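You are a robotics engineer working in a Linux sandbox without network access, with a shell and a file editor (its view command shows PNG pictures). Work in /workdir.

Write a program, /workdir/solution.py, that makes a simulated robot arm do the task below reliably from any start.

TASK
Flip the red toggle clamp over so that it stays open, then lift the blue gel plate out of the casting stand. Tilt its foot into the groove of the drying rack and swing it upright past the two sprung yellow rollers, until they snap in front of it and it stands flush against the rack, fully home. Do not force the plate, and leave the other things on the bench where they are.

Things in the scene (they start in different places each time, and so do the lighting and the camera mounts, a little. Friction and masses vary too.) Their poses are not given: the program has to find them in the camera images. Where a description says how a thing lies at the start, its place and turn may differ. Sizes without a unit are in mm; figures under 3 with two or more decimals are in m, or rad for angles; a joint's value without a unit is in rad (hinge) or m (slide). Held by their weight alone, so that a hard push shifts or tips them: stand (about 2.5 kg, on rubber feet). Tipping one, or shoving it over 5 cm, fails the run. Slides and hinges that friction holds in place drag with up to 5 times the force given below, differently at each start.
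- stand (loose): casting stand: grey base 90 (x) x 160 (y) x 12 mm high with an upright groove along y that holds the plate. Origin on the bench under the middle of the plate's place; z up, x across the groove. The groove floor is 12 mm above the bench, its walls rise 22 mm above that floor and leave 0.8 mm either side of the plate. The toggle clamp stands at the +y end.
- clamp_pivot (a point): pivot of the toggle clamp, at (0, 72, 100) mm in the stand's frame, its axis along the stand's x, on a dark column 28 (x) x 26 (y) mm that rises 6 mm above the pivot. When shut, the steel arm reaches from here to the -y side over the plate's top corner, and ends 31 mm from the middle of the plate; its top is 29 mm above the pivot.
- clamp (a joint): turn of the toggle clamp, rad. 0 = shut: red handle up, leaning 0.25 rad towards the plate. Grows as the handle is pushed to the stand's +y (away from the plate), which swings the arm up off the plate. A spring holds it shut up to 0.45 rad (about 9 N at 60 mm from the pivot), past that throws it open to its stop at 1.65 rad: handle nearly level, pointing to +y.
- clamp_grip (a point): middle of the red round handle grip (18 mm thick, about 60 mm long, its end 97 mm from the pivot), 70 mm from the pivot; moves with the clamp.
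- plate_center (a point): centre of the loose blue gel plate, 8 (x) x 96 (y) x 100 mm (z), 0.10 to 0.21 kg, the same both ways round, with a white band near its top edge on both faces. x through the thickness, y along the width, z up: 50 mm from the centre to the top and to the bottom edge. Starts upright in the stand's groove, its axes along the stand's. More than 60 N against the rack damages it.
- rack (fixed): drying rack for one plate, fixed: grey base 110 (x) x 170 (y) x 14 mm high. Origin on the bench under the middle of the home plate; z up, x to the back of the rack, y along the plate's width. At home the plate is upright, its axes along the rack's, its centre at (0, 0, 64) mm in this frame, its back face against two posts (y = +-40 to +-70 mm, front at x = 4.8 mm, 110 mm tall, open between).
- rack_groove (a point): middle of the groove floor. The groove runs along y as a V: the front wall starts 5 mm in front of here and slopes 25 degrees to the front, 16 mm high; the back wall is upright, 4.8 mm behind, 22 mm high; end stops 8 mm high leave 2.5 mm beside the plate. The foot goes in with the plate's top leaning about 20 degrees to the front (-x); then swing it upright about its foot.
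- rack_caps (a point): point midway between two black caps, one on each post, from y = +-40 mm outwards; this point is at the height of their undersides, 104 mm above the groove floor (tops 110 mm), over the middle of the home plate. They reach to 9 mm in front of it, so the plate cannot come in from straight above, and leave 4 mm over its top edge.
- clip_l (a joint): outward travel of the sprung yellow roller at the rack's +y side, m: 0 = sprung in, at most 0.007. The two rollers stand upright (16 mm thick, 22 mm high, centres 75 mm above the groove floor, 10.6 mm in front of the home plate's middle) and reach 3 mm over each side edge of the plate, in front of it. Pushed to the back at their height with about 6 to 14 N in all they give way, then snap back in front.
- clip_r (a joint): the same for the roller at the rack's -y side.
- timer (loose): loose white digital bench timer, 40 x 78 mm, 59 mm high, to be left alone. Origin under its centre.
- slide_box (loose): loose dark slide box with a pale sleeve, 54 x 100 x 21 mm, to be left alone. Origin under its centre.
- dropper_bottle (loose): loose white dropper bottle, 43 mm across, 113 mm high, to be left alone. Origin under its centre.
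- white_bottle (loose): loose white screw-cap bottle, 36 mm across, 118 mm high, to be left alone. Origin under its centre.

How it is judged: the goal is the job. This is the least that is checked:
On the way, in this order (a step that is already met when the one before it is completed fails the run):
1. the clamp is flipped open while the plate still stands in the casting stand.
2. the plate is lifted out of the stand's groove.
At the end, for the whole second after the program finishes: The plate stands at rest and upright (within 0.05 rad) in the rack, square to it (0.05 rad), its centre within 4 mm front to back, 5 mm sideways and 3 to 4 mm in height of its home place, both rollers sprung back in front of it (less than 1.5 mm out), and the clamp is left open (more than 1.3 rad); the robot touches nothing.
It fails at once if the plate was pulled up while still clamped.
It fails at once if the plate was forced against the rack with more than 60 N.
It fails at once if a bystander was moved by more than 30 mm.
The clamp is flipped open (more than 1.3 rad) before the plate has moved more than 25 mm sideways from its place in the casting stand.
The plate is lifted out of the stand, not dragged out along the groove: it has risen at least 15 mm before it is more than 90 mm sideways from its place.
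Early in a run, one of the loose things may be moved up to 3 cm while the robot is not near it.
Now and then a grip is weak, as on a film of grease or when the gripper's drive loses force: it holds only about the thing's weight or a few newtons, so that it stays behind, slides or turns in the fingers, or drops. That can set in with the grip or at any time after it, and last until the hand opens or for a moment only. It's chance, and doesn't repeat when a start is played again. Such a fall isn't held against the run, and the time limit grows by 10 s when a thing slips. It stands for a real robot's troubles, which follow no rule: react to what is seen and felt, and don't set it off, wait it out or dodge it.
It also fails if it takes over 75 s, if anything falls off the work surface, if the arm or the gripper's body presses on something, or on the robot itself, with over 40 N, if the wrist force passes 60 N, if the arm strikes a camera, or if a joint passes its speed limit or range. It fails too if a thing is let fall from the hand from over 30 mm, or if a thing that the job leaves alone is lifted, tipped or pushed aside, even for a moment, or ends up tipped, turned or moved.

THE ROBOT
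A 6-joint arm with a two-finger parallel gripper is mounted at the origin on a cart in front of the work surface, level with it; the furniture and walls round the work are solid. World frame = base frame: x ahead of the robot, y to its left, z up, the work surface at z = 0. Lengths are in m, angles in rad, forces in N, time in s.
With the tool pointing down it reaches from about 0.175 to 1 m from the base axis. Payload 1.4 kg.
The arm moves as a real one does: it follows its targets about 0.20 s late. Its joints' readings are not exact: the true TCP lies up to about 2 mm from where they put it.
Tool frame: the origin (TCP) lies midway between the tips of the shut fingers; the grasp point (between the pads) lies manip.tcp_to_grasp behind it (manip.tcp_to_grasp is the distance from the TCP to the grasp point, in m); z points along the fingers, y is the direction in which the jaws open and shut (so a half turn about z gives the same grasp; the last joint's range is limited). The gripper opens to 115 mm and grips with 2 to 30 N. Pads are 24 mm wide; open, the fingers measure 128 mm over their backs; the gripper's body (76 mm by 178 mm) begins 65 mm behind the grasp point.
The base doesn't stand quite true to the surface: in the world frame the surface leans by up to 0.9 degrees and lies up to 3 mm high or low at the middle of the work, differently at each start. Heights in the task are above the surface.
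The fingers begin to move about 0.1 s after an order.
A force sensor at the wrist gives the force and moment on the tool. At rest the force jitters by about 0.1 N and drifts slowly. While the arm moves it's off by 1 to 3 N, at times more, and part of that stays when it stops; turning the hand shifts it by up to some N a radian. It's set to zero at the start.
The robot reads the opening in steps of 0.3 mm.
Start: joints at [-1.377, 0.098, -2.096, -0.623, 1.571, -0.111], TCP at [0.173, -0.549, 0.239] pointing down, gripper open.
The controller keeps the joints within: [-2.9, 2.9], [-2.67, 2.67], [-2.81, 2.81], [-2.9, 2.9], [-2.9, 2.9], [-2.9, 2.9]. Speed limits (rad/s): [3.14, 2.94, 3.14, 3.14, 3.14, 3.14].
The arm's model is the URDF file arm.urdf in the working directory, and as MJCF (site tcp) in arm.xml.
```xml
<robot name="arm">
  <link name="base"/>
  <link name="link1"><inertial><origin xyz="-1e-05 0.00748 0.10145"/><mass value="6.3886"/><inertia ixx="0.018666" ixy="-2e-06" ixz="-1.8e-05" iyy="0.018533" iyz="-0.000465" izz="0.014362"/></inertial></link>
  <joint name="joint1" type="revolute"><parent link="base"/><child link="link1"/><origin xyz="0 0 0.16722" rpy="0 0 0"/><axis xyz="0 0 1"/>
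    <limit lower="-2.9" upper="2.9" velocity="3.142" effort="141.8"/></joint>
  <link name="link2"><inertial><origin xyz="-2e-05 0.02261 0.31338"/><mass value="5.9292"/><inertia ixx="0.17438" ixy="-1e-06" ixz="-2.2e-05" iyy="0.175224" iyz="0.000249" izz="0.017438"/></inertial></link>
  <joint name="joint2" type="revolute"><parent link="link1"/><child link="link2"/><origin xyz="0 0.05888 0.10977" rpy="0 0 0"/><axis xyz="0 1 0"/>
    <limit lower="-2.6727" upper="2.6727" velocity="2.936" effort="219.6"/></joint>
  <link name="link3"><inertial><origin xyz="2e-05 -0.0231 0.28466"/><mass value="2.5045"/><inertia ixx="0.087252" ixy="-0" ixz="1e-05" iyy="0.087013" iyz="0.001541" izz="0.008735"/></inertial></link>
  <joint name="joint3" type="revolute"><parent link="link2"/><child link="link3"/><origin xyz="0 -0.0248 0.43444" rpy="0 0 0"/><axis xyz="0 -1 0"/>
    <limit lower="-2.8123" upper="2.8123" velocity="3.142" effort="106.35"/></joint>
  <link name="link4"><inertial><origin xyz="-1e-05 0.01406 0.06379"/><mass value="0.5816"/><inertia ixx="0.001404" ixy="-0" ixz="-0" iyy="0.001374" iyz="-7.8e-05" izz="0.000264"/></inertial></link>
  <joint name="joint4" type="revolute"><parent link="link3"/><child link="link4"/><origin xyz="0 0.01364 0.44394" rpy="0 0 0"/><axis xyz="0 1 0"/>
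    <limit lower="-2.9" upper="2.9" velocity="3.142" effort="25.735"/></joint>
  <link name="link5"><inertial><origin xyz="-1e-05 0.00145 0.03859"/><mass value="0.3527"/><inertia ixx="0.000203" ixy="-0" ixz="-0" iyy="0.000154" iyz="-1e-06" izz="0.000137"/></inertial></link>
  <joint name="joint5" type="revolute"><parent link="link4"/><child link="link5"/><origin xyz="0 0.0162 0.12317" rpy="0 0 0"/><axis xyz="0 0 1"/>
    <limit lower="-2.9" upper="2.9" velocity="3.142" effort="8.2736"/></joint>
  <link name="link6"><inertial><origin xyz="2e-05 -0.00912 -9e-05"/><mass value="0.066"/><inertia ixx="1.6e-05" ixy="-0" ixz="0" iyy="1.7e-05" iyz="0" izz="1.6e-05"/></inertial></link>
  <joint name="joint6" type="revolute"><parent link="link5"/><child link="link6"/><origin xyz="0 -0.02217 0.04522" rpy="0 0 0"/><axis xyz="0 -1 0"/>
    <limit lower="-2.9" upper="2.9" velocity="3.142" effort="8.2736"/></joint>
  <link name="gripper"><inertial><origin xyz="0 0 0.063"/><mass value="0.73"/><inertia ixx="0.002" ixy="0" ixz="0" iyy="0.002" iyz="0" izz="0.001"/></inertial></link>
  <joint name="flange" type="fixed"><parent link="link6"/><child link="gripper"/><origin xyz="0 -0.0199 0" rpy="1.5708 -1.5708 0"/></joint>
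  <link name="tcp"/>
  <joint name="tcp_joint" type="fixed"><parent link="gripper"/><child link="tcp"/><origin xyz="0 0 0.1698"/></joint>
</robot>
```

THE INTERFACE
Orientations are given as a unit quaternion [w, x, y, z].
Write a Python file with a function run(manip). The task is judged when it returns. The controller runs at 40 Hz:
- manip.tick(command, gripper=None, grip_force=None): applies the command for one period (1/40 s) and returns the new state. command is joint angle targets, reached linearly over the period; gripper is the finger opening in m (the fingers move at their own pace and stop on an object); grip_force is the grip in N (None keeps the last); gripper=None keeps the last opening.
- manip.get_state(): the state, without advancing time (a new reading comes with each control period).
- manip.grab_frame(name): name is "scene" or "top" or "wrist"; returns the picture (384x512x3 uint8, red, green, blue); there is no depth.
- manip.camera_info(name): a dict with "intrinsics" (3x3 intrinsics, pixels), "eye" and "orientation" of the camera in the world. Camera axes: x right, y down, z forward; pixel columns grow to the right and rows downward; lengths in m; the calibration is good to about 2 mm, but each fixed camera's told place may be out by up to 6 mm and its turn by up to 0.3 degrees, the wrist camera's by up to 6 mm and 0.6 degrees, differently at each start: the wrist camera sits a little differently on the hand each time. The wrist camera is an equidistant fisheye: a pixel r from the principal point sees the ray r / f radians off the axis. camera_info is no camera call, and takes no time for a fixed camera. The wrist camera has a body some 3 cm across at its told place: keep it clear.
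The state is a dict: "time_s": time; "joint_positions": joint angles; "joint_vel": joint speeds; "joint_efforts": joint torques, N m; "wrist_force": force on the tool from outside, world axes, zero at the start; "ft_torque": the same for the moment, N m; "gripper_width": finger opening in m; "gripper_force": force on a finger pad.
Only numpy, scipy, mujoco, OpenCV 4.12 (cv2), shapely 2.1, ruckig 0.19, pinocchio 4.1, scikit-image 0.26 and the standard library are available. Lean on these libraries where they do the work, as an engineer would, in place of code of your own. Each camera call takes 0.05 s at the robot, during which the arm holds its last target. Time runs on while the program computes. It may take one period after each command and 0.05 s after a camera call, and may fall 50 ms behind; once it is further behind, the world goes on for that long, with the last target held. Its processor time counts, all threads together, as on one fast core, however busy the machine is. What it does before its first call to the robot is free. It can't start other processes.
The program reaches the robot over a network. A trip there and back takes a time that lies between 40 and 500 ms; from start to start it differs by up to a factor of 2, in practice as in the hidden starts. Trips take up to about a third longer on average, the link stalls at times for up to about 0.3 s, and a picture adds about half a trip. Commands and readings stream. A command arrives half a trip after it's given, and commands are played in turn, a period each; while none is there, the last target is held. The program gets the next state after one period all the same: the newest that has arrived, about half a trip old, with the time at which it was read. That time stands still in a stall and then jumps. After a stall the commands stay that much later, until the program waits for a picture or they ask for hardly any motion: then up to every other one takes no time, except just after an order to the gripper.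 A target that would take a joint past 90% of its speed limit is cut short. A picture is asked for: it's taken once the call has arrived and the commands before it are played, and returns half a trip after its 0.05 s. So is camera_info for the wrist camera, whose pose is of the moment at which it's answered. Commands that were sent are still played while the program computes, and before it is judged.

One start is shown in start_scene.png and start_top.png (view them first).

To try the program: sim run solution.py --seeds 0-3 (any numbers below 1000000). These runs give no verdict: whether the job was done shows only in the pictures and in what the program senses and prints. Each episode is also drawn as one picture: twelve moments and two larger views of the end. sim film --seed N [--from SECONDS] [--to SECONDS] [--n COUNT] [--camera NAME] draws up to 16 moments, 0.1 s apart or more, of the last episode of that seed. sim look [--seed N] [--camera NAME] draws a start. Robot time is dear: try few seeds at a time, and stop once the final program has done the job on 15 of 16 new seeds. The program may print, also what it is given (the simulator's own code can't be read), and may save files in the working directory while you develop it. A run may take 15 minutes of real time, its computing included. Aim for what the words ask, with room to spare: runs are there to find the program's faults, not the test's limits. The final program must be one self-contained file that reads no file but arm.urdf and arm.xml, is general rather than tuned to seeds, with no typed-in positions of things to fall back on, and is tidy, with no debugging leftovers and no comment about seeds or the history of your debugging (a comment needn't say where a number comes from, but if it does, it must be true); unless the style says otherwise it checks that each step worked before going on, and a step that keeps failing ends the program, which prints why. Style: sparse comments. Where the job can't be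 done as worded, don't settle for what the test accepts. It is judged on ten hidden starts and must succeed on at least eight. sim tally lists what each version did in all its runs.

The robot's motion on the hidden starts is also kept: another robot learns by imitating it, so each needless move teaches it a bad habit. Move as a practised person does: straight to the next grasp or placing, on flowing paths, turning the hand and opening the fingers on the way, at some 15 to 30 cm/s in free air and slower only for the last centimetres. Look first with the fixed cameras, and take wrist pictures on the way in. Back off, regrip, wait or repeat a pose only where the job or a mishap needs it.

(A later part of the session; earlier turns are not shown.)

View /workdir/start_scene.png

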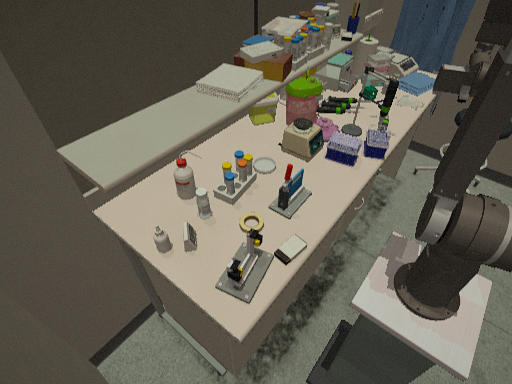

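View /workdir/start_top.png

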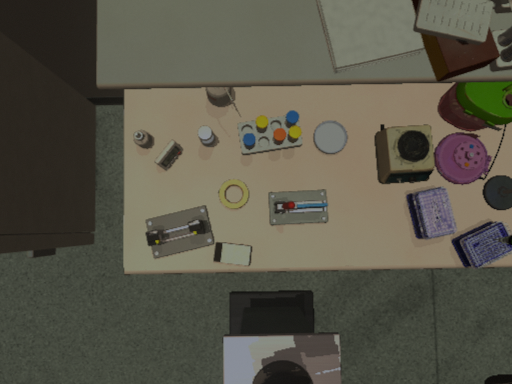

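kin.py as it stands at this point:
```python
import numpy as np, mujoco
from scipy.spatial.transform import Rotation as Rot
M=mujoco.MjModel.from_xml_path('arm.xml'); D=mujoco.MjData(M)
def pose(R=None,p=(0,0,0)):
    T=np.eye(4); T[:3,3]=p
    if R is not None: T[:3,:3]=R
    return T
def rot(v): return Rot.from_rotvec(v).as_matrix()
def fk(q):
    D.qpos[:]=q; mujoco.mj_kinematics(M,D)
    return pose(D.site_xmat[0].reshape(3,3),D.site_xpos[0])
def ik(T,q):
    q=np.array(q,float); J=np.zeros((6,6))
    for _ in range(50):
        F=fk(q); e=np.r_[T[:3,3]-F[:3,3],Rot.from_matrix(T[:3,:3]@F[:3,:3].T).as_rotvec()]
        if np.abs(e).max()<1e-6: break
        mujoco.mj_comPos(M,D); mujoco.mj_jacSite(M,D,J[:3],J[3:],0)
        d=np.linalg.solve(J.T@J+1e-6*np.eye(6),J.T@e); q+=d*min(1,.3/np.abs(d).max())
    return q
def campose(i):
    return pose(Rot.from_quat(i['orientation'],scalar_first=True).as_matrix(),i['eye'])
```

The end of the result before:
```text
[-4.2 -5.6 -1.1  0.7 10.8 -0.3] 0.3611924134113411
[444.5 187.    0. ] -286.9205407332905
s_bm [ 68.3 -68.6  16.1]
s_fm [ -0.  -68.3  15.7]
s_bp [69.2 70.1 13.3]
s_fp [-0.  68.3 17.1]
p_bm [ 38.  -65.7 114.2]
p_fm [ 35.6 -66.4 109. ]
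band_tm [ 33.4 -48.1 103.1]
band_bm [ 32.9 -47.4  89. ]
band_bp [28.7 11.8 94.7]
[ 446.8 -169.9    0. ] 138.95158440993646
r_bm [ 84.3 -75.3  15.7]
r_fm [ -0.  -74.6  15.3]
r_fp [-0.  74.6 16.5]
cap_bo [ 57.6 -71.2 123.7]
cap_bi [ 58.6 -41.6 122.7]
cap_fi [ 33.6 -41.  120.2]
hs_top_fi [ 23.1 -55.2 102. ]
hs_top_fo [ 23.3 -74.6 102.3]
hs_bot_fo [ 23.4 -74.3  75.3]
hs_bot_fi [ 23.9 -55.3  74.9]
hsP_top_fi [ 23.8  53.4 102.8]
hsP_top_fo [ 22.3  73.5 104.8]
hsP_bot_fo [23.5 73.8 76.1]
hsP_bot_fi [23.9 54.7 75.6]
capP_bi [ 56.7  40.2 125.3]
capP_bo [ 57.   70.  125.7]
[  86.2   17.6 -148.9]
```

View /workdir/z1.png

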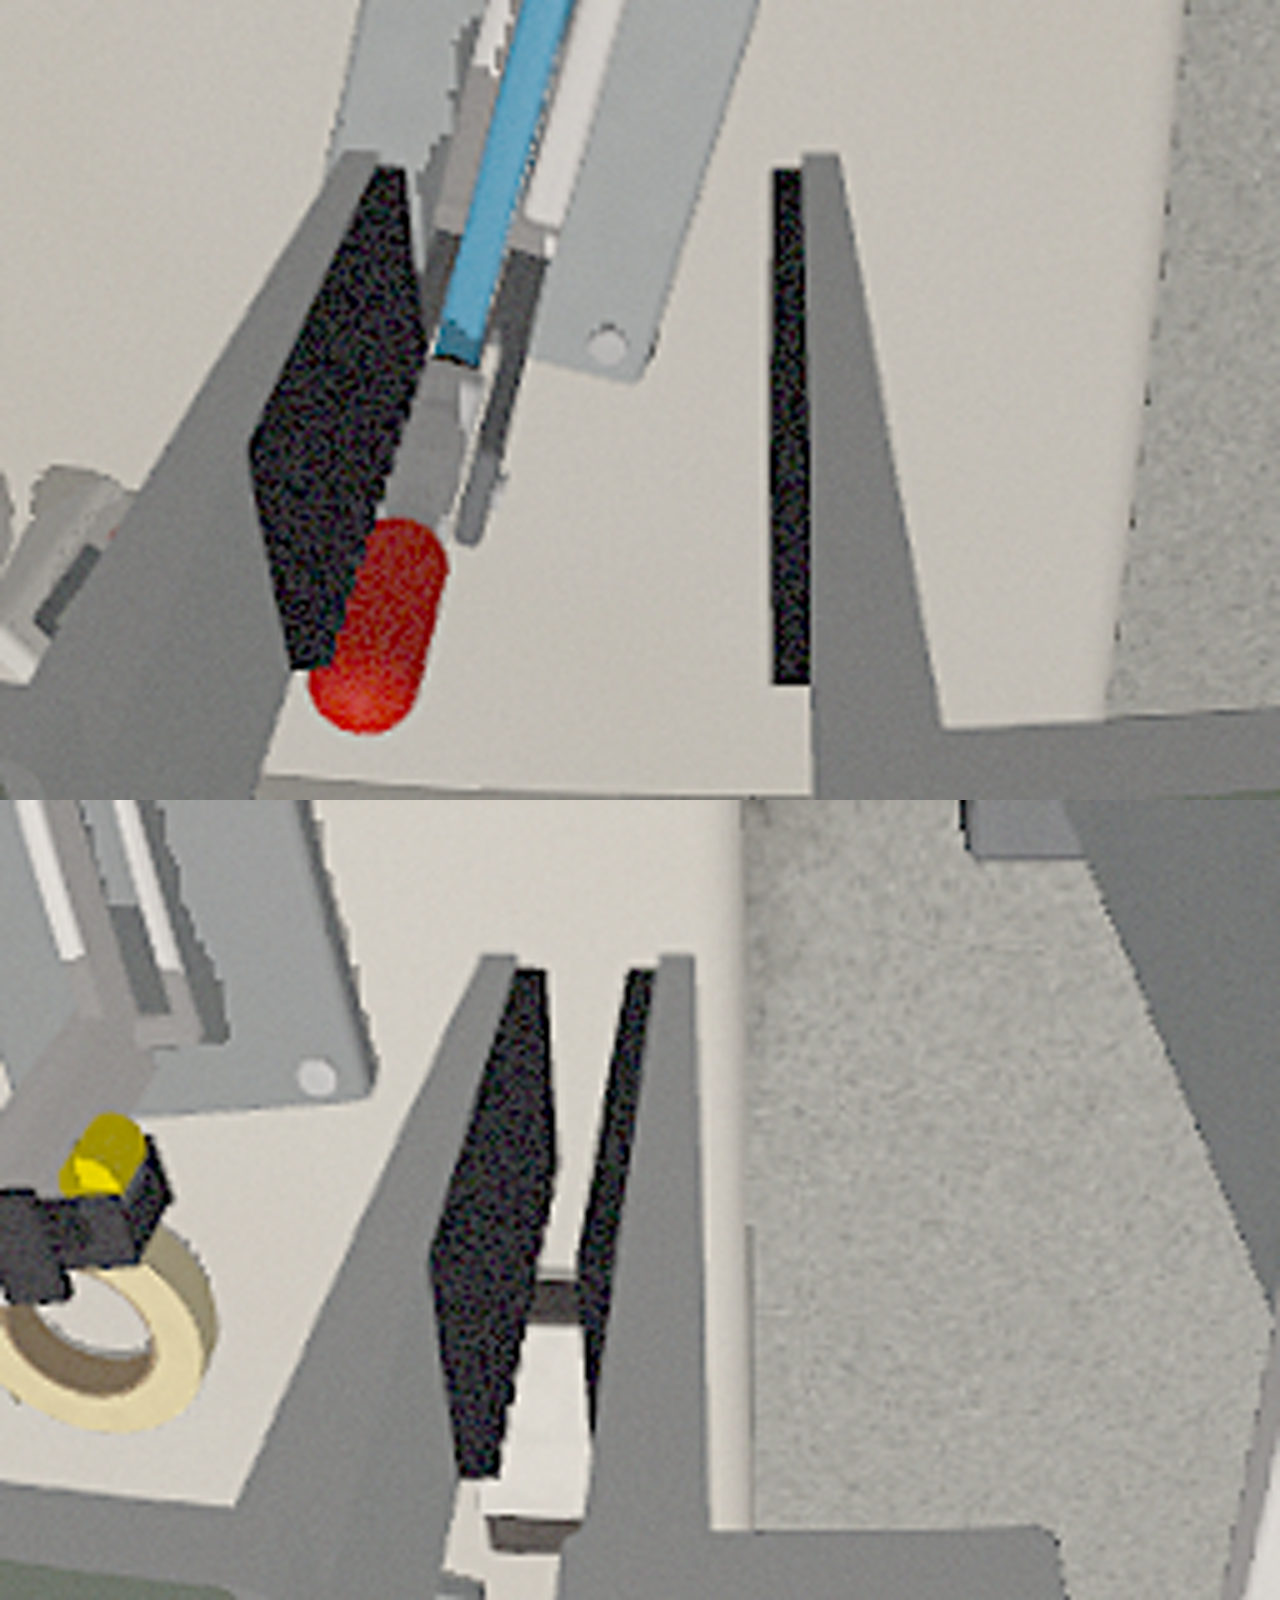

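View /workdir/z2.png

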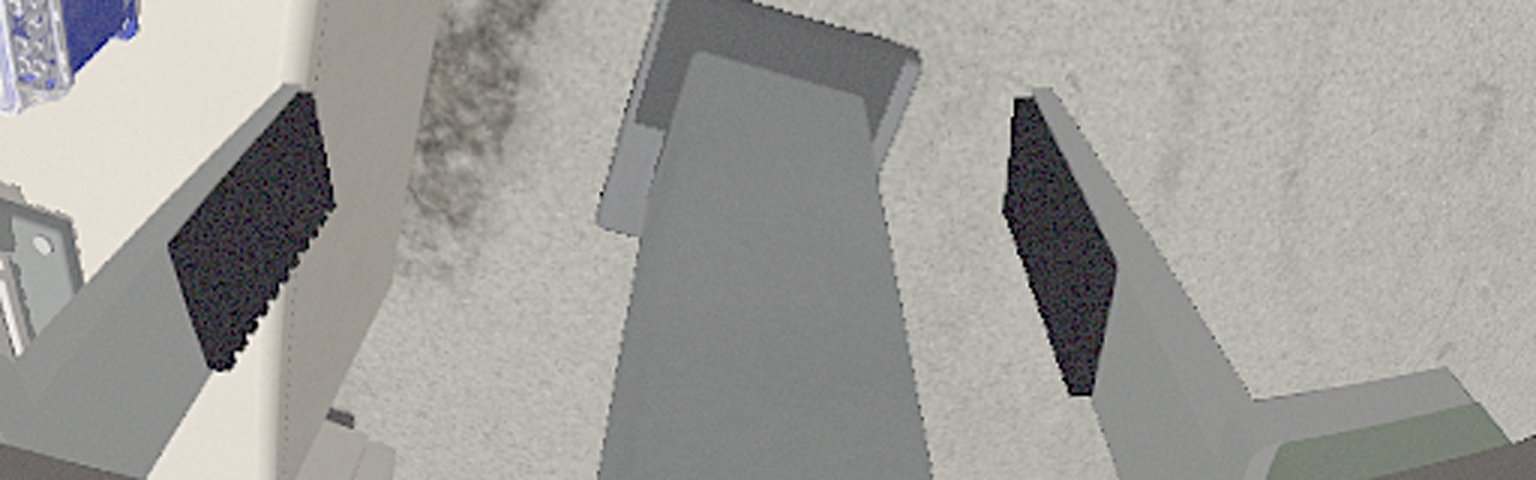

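```bash
cd /workdir; python -c "
from kin import *
import pickle
np.set_printoptions(precision=2,suppress=True,linewidth=150)
d=pickle.load(open('data/survey.pkl','rb')); L=d['log']
for c,r in L[192:256:2]: print(round(r['time_s'],3),fk(c)[:3,3]*1000,fk(r['joint_positions'])[:3,3]*1000,r['wrist_force'],round(r['gripper_width'],4))
print([round(r['gripper_width'],3) for c,r in L[:64:3]])
"
cat > vision.py <<'E'
import itertools

import cv2
import mujoco
import numpy as np
from scipy.linalg import block_diag
from scipy.ndimage import convolve1d
from scipy.spatial.transform import Rotation, Slerp

MM = 1e-3


def pose(xyz=(0, 0, 0), turn=(0, 0, 0)):
    T = np.eye(4)
    T[:3, :3] = cv2.Rodrigues(np.array(turn, float))[0]
    T[:3, 3] = xyz
    return T


def at(x=0, y=0, z=0):
    return pose((x * MM, y * MM, z * MM))


def moved(T, points):
    return points @ T[:3, :3].T + T[:3, 3]


def unit(v):
    return v / (np.linalg.norm(v, axis=-1, keepdims=True) + 1e-12)


inv = np.linalg.inv

# ---------------------------------------------------------------- shapes (mm)

DARK, BRIGHT, BLUE, YELLOW, RED, ANY = range(6)


class Shape:
    """Boxes that hide things, and sample points on the edges that can form an outline."""

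    def __init__(self):
        self.boxes, self.rows = [], []

    def box(self, x, y, z, cue=None, radius=0, step=4, axes=(0, 1, 2)):
        span = np.sort([x, y, z]).astype(float)
        self.boxes.append(span * MM)
        if cue is None:
            return self
        core, eye = span + (radius, -radius), np.eye(3)
        for a, i, j in itertools.product(axes, (0, 1), (0, 1)):
            b, c = (a + 1) % 3, (a + 2) % 3
            lo, hi = (core if len(axes) > 1 else span)[a]
            count = max(1, round((hi - lo) / step))
            for s in lo + (np.arange(count) + 0.5) * (hi - lo) / count:
                p = s * eye[a] + core[b, i] * eye[b] + core[c, j] * eye[c]
                self.rows.append(np.r_[p * MM, eye[a], (2 * i - 1) * eye[b], (2 * j - 1) * eye[c], radius * MM, cue])
        return self

    def screws(self, xs, ys, z, radius):
        for x, y, a in itertools.product(xs, ys, np.arange(12) * np.pi / 6):
            out = np.array([np.cos(a), np.sin(a), 0])
            p = (x, y, z) + radius * out
            self.rows.append(np.r_[p * MM, -out[1], out[0], 0, out + (0, 0, 99), out - (0, 0, 99), 0, BRIGHT])
        return self

    def outline(self, eye):
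        """Points, tangents, outward normals and cues of the outline seen from eye."""
        rows = np.array(self.rows)
        p, t, n1, n2 = (rows[:, k:k + 3] for k in (0, 3, 6, 9))
        view = p - eye
        out = unit(np.cross(t, view))
        out *= np.sign((out * (n1 + n2)).sum(1))[:, None]
        keep = (view * n1).sum(1) * (view * n2).sum(1) < 0
        return (p + rows[:, 12:13] * out)[keep], t[keep], out[keep], rows[keep, 13].astype(int)

    def hides(self, eye, points):
        cuts = (np.array(self.boxes) - eye[:, None]) / ((points - eye)[:, None, :, None] + 1e-12)
        near, far = cuts.min(3).max(2), cuts.max(3).min(2)
        return ((near < far) & (near < 1) & (far > 0)).any(1)

G = dict(s_y=18, s_r=2, s_z0=1, s_sx=34, s_sy=69, s_sz=13.2, s_sr=5, r_x=0, r_r=2, r_sx=44, r_sy=74, r_sz=15.2, r_sr=5,
         cap_b=15, cap_r=1, h_f=-20.6, h_i=55, h_o=74, h_lo=76, h_hi=102, p_r=0.8, pad_t=3, pad_l=38, pad_e=1, pad_w=12, roll_y=53)

def stand_shape():
    s = Shape().box((-45, 45), (G['s_y'] - 80, G['s_y'] + 80), (G['s_z0'], 12), ANY, G['s_r'], 5)
    s.screws((-G['s_sx'], G['s_sx']), (G['s_y'] - G['s_sy'], G['s_y'] + G['s_sy']), G['s_sz'], G['s_sr'])
    s.box((-15, -4.8), (-50, 58), (12, 34)).box((4.8, 15), (-50, 58), (12, 34))
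    return s.box((-15, 15), (59, 85), (12, 106)).box((-10, 10), (31, 85), (112, 130))

def rack_shape():
    s = Shape().box((G['r_x'] - 55, G['r_x'] + 55), (-85, 85), (0, 14), ANY, G['r_r'], 5)
    s.screws((G['r_x'] - G['r_sx'], G['r_x'] + G['r_sx']), (-G['r_sy'], G['r_sy']), G['r_sz'], G['r_sr'])
    s.box((4.8, 13), (-70, 70), (14, 36)).box((-17, -8), (-56, 56), (14, 30))
    for side in (-1, 1):
        s.box((4.8, G['cap_b']), (40 * side, 70 * side), (14, 118))
        s.box((-9, G['cap_b']), (40 * side, 70 * side), (118, 124), DARK, G['cap_r'], 3)
        s.box((G['h_f'], 4.8), (G['h_i'] * side, G['h_o'] * side), (G['h_hi']-2, G['h_hi']), DARK, 0.5, 3)
        s.box((G['h_f'], 4.8), (G['h_i'] * side, G['h_o'] * side), (G['h_lo'], G['h_lo']+2), DARK, 0.5, 3)
        s.box((G['h_f'], 4.8), (63 * side, G['h_o'] * side), (G['h_lo'], G['h_hi']), DARK, 0.5, 3, axes=(2,))
        s.box((-18.6, -2.6), ((G['roll_y']-8) * side, (G['roll_y']+8) * side), (78, 100), YELLOW, 7.99, 3, axes=(2,))
    return s

def plate_shape():
    return Shape().box((-4, 4), (-48, 48), (-50, 50), BLUE, G['p_r'], 2)

def hand_shape(opening):
    s, g = Shape(), opening / MM / 2
    for side in (-1, 1):
        s.box((-G['pad_w'], G['pad_w']), (g * side, (g + G['pad_t']) * side), (-G['pad_l'], -G['pad_e']), DARK, 0, 2)
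        s.box((-12, 12), ((g + G['pad_t']+.1) * side, (g + 8) * side), (-25, 0))
        s.box((-12, 12), ((g + G['pad_t']+.1) * side, (g + 13) * side), (-80, -25))
    return s.box((-38, 30), (-89, 89), (-140, -72))

# ---------------------------------------------------------------- pictures


def cue_maps(image):
    r, g, b = cv2.split(cv2.GaussianBlur(image.astype(np.float32), (0, 0), 0.6))
    total = r + g + b + 30
    light = np.sqrt(total) / 8
    return np.stack([-light, light, 2 * (b - r) / total, 2 * (np.minimum(r, g) - b) / total,
                     (r - np.maximum(g, b)) / total, light])


class Picture:
    def __init__(self, name, image, intrinsics):
        self.name, self.image, self.maps = name, image, cue_maps(image)
        self.f, self.centre = intrinsics[0, 0], intrinsics[:2, 2]
        self.slope = np.stack([np.stack([cv2.Sobel(m, cv2.CV_32F, dx, 1 - dx, scale=1 / 8) for m in self.maps])
                               for dx in (1, 0)])

    def project(self, p):
        if self.name != "wrist":
            return self.centre + self.f * p[..., :2] / p[..., 2:]
        r = np.hypot(p[..., :1], p[..., 1:2]) + 1e-12
        return self.centre + self.f * np.arctan2(r, p[..., 2:]) / r * p[..., :2]

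    def inside(self, uv, margin=3):
        return ((uv > margin) & (uv < np.array(self.image.shape[1::-1]) - 1 - margin)).all(-1)

    def contrast(self, uv, normal, cue):
        """How fast each cue falls off along the outward normal, at whole pixels."""
        h, w = self.image.shape[:2]
        u, v = np.clip(np.rint(uv[..., 0]), 0, w - 1).astype(int), np.clip(np.rint(uv[..., 1]), 0, h - 1).astype(int)
        fall = -(self.slope[0][cue, v, u] * normal[:, 0] + self.slope[1][cue, v, u] * normal[:, 1])
        return np.where(cue == ANY, np.abs(fall), fall) * self.inside(uv)

    def find_edges(self, uv, normal, cue, reach):
        """Offset in pixels to the likeliest edge along each normal, and whether there is one."""
        steps = np.arange(-reach - 1, reach + 1.1, 0.5)
        grid = (uv[:, None] + steps[:, None] * normal[:, None]).astype(np.float32)
        profile = np.zeros(grid.shape[:2])
        for c in np.unique(cue):
            profile[cue == c] = cv2.remap(self.maps[c], grid[cue == c], None, cv2.INTER_LINEAR,
                                          borderMode=cv2.BORDER_REPLICATE)
        fall = profile[:, :-2] - profile[:, 2:]
        fall = np.where(cue[:, None] == ANY, np.abs(fall), fall)
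        left, mid, right, steps = fall[:, :-2], fall[:, 1:-1], fall[:, 2:], steps[2:-2]
        merit = (mid >= left) * (mid > right) * (mid > 0.035) * np.sqrt(mid.clip(0, 0.2)) * np.exp(-(steps / reach) ** 2)
        best = np.arange(len(uv)), merit.argmax(1)
        bend = np.minimum((left - 2 * mid + right)[best], -1e-9)
        return steps[best[1]] + (0.25 * (left - right)[best] / bend).clip(-0.25, 0.25), merit[best] > 0


class World:
    """Poses of the things and camera mounts, with their joint uncertainty, fitted to outlines in pictures."""

    NAMES = ("bench", "stand", "rack", "plate", "top", "wrist")

    def __init__(self):
        self.parent = {"bench": None, "top": None, "hand": None, "wrist": "hand",
                       "stand": "bench", "rack": "bench", "plate": "stand"}
        self.local = {name: np.eye(4) for name in self.parent}
        self.shape = {"stand": stand_shape(), "rack": rack_shape(), "plate": plate_shape()}
        self.index = {name: slice(6 * k, 6 * k + 6) for k, name in enumerate(self.NAMES)}
        self.cov = np.eye(6 * len(self.NAMES))

    def chain(self, name):
        return [name] + self.chain(self.parent[name]) if name else []

    def pose(self, name):
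        return self.pose(self.parent[name]) @ self.local[name] if name else np.eye(4)

    def place(self, name, T, shift, turn):
        k = self.index[name]
        self.local[name] = T
        self.cov[k], self.cov[:, k] = 0, 0
        self.loosen(name, shift, turn)

    def loosen(self, name, shift, turn):
        """Add uncertainty along (mm) and about (mrad) the thing's own axes."""
        k = self.index[name]
        self.cov[k, k] += np.diag(np.r_[np.broadcast_to(shift, 3), np.broadcast_to(turn, 3)] * MM) ** 2

    def outline(self, pic, name):
        """The unhidden outline: points (camera frame), pixels, pixel normals, outward normals and cues."""
        camera = self.pose(pic.name)
        T = inv(camera) @ self.pose(name)
        p, t, out, cue = self.shape[name].outline(inv(T)[:3, 3])
        p, t, out = moved(T, p), t @ T[:3, :3].T, out @ T[:3, :3].T
        uv = pic.project(p)
        keep = pic.inside(uv)
        for other, shape in self.shape.items():
            back = inv(self.pose(other)) @ camera
            margin = 0.3 * MM if other == name else 0
            keep &= ~shape.hides(back[:3, 3], moved(back, p * 0.975 + margin * out))
        normal = unit(pic.project(p + 1e-4 * t) - uv)[:, ::-1] * (1, -1)
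        normal *= np.sign((normal * (pic.project(p + 1e-4 * out) - uv)).sum(1))[:, None]
        return p[keep], uv[keep], normal[keep], out[keep], cue[keep]

    def search(self, pic, name, moves, who=None):
        """The one of moves, applied to who, that lays the outline best on the picture's edges."""
        p, _, normal, _, cue = self.outline(pic, name)
        every = slice(None, None, 1 + len(p) // 160)
        T = inv(self.pose(pic.name)) @ self.pose(who or name)
        moves_seen = T @ moves @ inv(T)
        p = p[every] @ moves_seen[:, :3, :3].transpose(0, 2, 1) + moves_seen[:, None, :3, 3]
        score = np.sqrt(pic.contrast(pic.project(p), normal[every], cue[every]).clip(0, 0.12)).sum(1)
        return moves[score.argmax()]

    def fit(self, pic, names, start=None, reaches=(5, 4, 3, 2, 2)):
        """Iterated Kalman update; returns the share of each outline that lies on an edge."""
        prior, info = dict(self.local), inv(self.cov)
        for name, move in (start or {}).items():
            self.local[name] = self.local[name] @ move
        for reach in reaches:
            rows, gaps, share = [], [], {}
            for name in names:
                p, uv, normal, out, cue = self.outline(pic, name)
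                share[name] = 0.0
                if len(p) < 10:
                    continue
                gap, found = pic.find_edges(uv, normal, cue, reach)
                share[name] = np.mean(found & (np.abs(gap) < 1))
                gain = ((pic.project(p + 1e-4 * out) - uv) * normal).sum(1, keepdims=True) * 1e4 * out
                J = np.zeros((len(p), len(info)))
                for sign, links in ((1, self.chain(name)), (-1, self.chain(pic.name))):
                    for link in set(links) & set(self.index):
                        T = inv(self.pose(link)) @ self.pose(pic.name)
                        g = gain @ T[:3, :3].T
                        J[:, self.index[link]] += sign * np.c_[g, np.cross(moved(T, p), g)]
                rows.append(J[found])
                gaps.append(gap[found])
            if not rows:
                return share
            J, gap = np.vstack(rows), np.concatenate(gaps)
            away = np.concatenate([twist(inv(prior[n]) @ self.local[n]) for n in self.NAMES])
            step = np.zeros(len(info))
            for _ in range(4):
                weight = 1 / (1 + ((gap - J @ step) / (reach / 4)) ** 2)
                total = info + (J.T * weight) @ J
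                step = np.linalg.solve(total, (J.T * weight) @ gap - info @ away)
            for name, k in self.index.items():
                self.local[name] = self.local[name] @ pose(step[k][:3], step[k][3:])
        self.cov = inv(total)
        return share


def twist(T):
    return np.r_[T[:3, 3], Rotation.from_matrix(T[:3, :3]).as_rotvec()]


def moves_grid(**ranges):
    """Every combination of shifts (x, y, z in mm) and turns (rx, ry, rz in mrad)."""
    axes = [ranges.get(k, [0]) for k in ("x", "y", "z", "rx", "ry", "rz")]
    v = np.stack(np.meshgrid(*axes), -1).reshape(-1, 6) * MM
    moves = np.tile(np.eye(4), (len(v), 1, 1))
    moves[:, :3, :3], moves[:, :3, 3] = Rotation.from_rotvec(v[:, 3:]).as_matrix(), v[:, :3]
    return moves
E
cat > dev.py <<'E'
import numpy as np, cv2
def overlay(W,pic,names,f=3,crop=(60,60,400,384)):
    im=cv2.resize((255*(pic.image[...,::-1]/255)**.65).astype(np.uint8),None,fx=f,fy=f,interpolation=cv2.INTER_CUBIC)
    for n in names:
        p,uv,nr,out,cue=W.outline(pic,n)
        if not len(p): continue
        gap,ok=pic.find_edges(uv,nr,cue,2)
        for a,g,o in zip(uv,gap,ok):
            c=(0,255,0) if o and abs(g)<.5 else (0,200,255) if o else (0,0,255)
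            cv2.circle(im,tuple(np.rint((a+.5)*f-.5).astype(int)),1,c,-1)
    x0,y0,x1,y1=[c*f for c in crop]; return im[y0:y1,x0:x1]
E
cat > t1.py <<'E'
from vision import *
import pickle,kin,time
from dev import *
np.set_printoptions(precision=1,suppress=True,linewidth=150)
d=pickle.load(open('data/survey.pkl','rb')); K=d['info']['wrist']['intrinsics']
def make():
    W=World()
    W.place('bench',pose(),(.01,.01,4),(8,8,.01)); W.place('top',pose(),1,1)
    W.place('wrist',np.load('data/X0.npy'),2,5)
    W.place('stand',pose((.4445,.187,.002),(0,0,-.287))@at(34,-18),(2,2,1),(2,2,10))
    W.place('rack',pose((.4468,-.1699,0),(0,0,.139))@at(43,0),(2,2,1),(2,2,10))
    W.place('plate',at(z=62),(.4,1.5,.2),(3,10,5))
    return W
def view(W,i):
    im,s=d['out'][i]; W.local['hand']=kin.fk(s['joint_positions']); W.shape['hand']=hand_shape(s['gripper_width'])
    return Picture('wrist',im,K)
NM={i:(['stand','plate'] if 2<=i<=6 else ['rack'] if i else [])+['hand'] for i in range(13)}
if __name__=='__main__':
  W=make(); o={}
  for i in (2,3,4,5,6,7,8,9,10,11,12,1):
    t=time.time(); pic=view(W,i)
    for n in ('stand','rack'): W.loosen(n,.5,1)
    print(i,W.fit(pic,NM[i]),time.time()-t,twist(inv(d['X'])@W.local['wrist'])*1e3); o[i]=overlay(W,pic,NM[i],crop=(90,84,346,384))
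  cv2.imwrite('z1.png',np.vstack([np.hstack([o[3],o[4]]),np.hstack([o[9],o[10]])]))
E
python t1.py
```

View /workdir/z1.png

```text
5.55 [480.   170.   209.99] [480.05 169.83 210.04] [ 2.29 -1.44  0.05] 0.0079
5.608 [480.03 170.01 209.73] [480.01 169.88 210.01] [ 2.31 -1.34 -0.04] 0.0079
5.658 [480.11 170.02 208.85] [480.01 169.93 210.02] [ 2.33 -1.4  -0.12] 0.0079
5.7 [480.28 170.06 207.1 ] [480.02 169.95 210.02] [ 2.2  -1.4  -0.13] 0.0081
5.758 [480.53 170.11 204.36] [480.07 169.98 209.98] [ 2.32 -1.46 -0.1 ] 0.0134
5.808 [480.82 170.18 200.6 ] [480.28 170.04 209.91] [ 2.28 -1.22 -0.09] 0.0204
5.858 [481.14 170.25 195.89] [480.69 170.14 209.61] [ 2.38 -1.3   0.02] 0.0279
5.908 [481.43 170.31 190.39] [481.22 170.28 208.78] [ 2.49 -1.49  0.35] 0.0326
5.95 [481.65 170.36 184.29] [481.58 170.36 207.37] [ 2.86 -1.36  0.44] 0.034
6.008 [481.77 170.39 177.82] [481.83 170.43 203.99] [ 2.45 -0.77  0.47] 0.0346
6.05 [481.76 170.38 171.26] [481.87 170.43 200.63] [ 2.32 -1.14  0.38] 0.0349
6.1 [481.64 170.36 164.86] [481.87 170.43 195.75] [ 2.48 -0.77  0.38] 0.0349
6.158 [481.41 170.31 158.87] [481.84 170.42 189.15] [ 1.92 -1.08  0.3 ] 0.0349
6.208 [481.12 170.24 153.52] [481.77 170.4  183.02] [ 1.98 -1.66  0.18] 0.0349
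6.258 [480.81 170.18 148.98] [481.63 170.38 176.82] [ 1.75 -1.6   0.02] 0.0349
6.308 [480.51 170.11 145.37] [481.5  170.35 170.73] [ 1.72 -1.53 -0.06] 0.0349
6.358 [480.27 170.06 142.75] [481.3  170.31 164.83] [ 2.32 -1.47 -0.03] 0.0349
6.408 [480.11 170.02 141.09] [481.   170.23 159.18] [ 2.19 -1.3  -0.23] 0.0349
6.458 [480.03 170.01 140.26] [480.6  170.15 154.01] [ 2.21 -1.26 -0.46] 0.0349
6.508 [480.   170.   140.01] [480.18 170.06 149.54] [ 1.48 -1.47 -0.53] 0.0349
6.558 [480. 170. 140.] [479.85 169.98 146.02] [ 1.58 -1.74 -0.55] 0.0349
6.608 [480. 170. 140.] [479.69 169.94 143.56] [ 2.17 -1.24 -0.43] 0.0349
6.65 [480. 170. 140.] [479.67 169.95 142.22] [ 2.49 -1.22 -0.38] 0.0349
6.708 [480. 170. 140.] [479.84 169.97 141.31] [ 2.53 -0.93 -0.18] 0.0349
6.758 [480. 170. 140.] [480.05 170.04 141.12] [ 2.18 -1.03 -0.1 ] 0.0349
6.8 [480. 170. 140.] [480.24 170.07 141.14] [ 2.14 -1.03 -0.15] 0.0349
6.858 [480. 170. 140.] [480.41 170.12 141.22] [ 2.18 -1.01 -0.12] 0.0349
6.908 [480. 170. 140.] [480.44 170.13 141.2 ] [ 2.05 -0.89 -0.07] 0.0349
6.958 [480. 170. 140.] [480.4  170.11 141.07] [ 2.06 -1.01 -0.09] 0.0349
7.008 [480. 170. 140.] [480.34 170.09 140.92] [ 2.14 -1.1  -0.12] 0.0349
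7.058 [480. 170. 140.] [480.26 170.07 140.71] [ 2.08 -1.08 -0.14] 0.0349
7.108 [480. 170. 140.] [480.21 170.05 140.56] [ 2.01 -0.91 -0.11] 0.0349
[0.115, 0.115, 0.114, 0.107, 0.103, 0.084, 0.073, 0.06, 0.048, 0.036, 0.024, 0.013, 0.009, 0.008, 0.008, 0.008, 0.008, 0.008, 0.008, 0.008, 0.008, 0.008]
2 {'stand': np.float64(0.9855072463768116), 'plate': np.float64(1.0), 'hand': np.float64(0.9411764705882353)} 0.06248617172241211 [-3.6 -6.7 -1.4  1.  11.1 -2.3]
3 {'stand': np.float64(0.9230769230769231), 'plate': np.float64(1.0), 'hand': np.float64(0.9069767441860465)} 0.06479120254516602 [-3.7 -6.4 -1.1  2.4 11.4 -2.3]
4 {'stand': np.float64(0.8494623655913979), 'plate': np.float64(0.991869918699187), 'hand': np.float64(0.872093023255814)} 0.05647540092468262 [-3.8 -6.5 -1.1  1.9 11.7 -3.9]
5 {'stand': np.float64(0.8695652173913043), 'plate': np.float64(1.0), 'hand': np.float64(0.8837209302325582)} 0.04596257209777832 [-3.8 -6.9 -1.  -0.4 11.3 -4.2]
6 {'stand': np.float64(0.8508771929824561), 'plate': np.float64(1.0), 'hand': np.float64(0.8953488372093024)} 0.05337166786193848 [-4.1 -6.8 -1.  -0.2 13.2 -5.3]
7 {'rack': np.float64(0.6701754385964912), 'hand': np.float64(0.9302325581395349)} 0.05859708786010742 [-4.1 -6.8 -1.  -0.  13.1 -4.6]
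8 {'rack': np.float64(0.7016129032258065), 'hand': np.float64(0.8970588235294118)} 0.048479318618774414 [-4.1 -6.8 -1.  -0.  13.1 -5.1]
9 {'rack': np.float64(0.6812227074235808), 'hand': np.float64(0.8676470588235294)} 0.05228614807128906 [-4.  -6.7 -1.1  0.4 13.  -4.4]
10 {'rack': np.float64(0.706959706959707), 'hand': np.float64(0.9117647058823529)} 0.05712246894836426 [-3.9 -7.  -0.8 -1.6 12.  -4.2]
11 {'rack': np.float64(0.4711111111111111), 'hand': np.float64(0.9117647058823529)} 0.05537009239196777 [-3.9 -7.  -0.8 -1.5 12.  -4.5]
12 {'rack': np.float64(0.7142857142857143), 'hand': np.float64(0.8529411764705882)} 0.05093669891357422 [-3.9 -7.1 -0.7 -2.4 11.6 -4.1]
1 {'rack': np.float64(0.6860068259385665), 'hand': np.float64(0.9117647058823529)} 0.05806565284729004 [-3.9 -7.1 -0.7 -2.3 11.6 -4. ]
```

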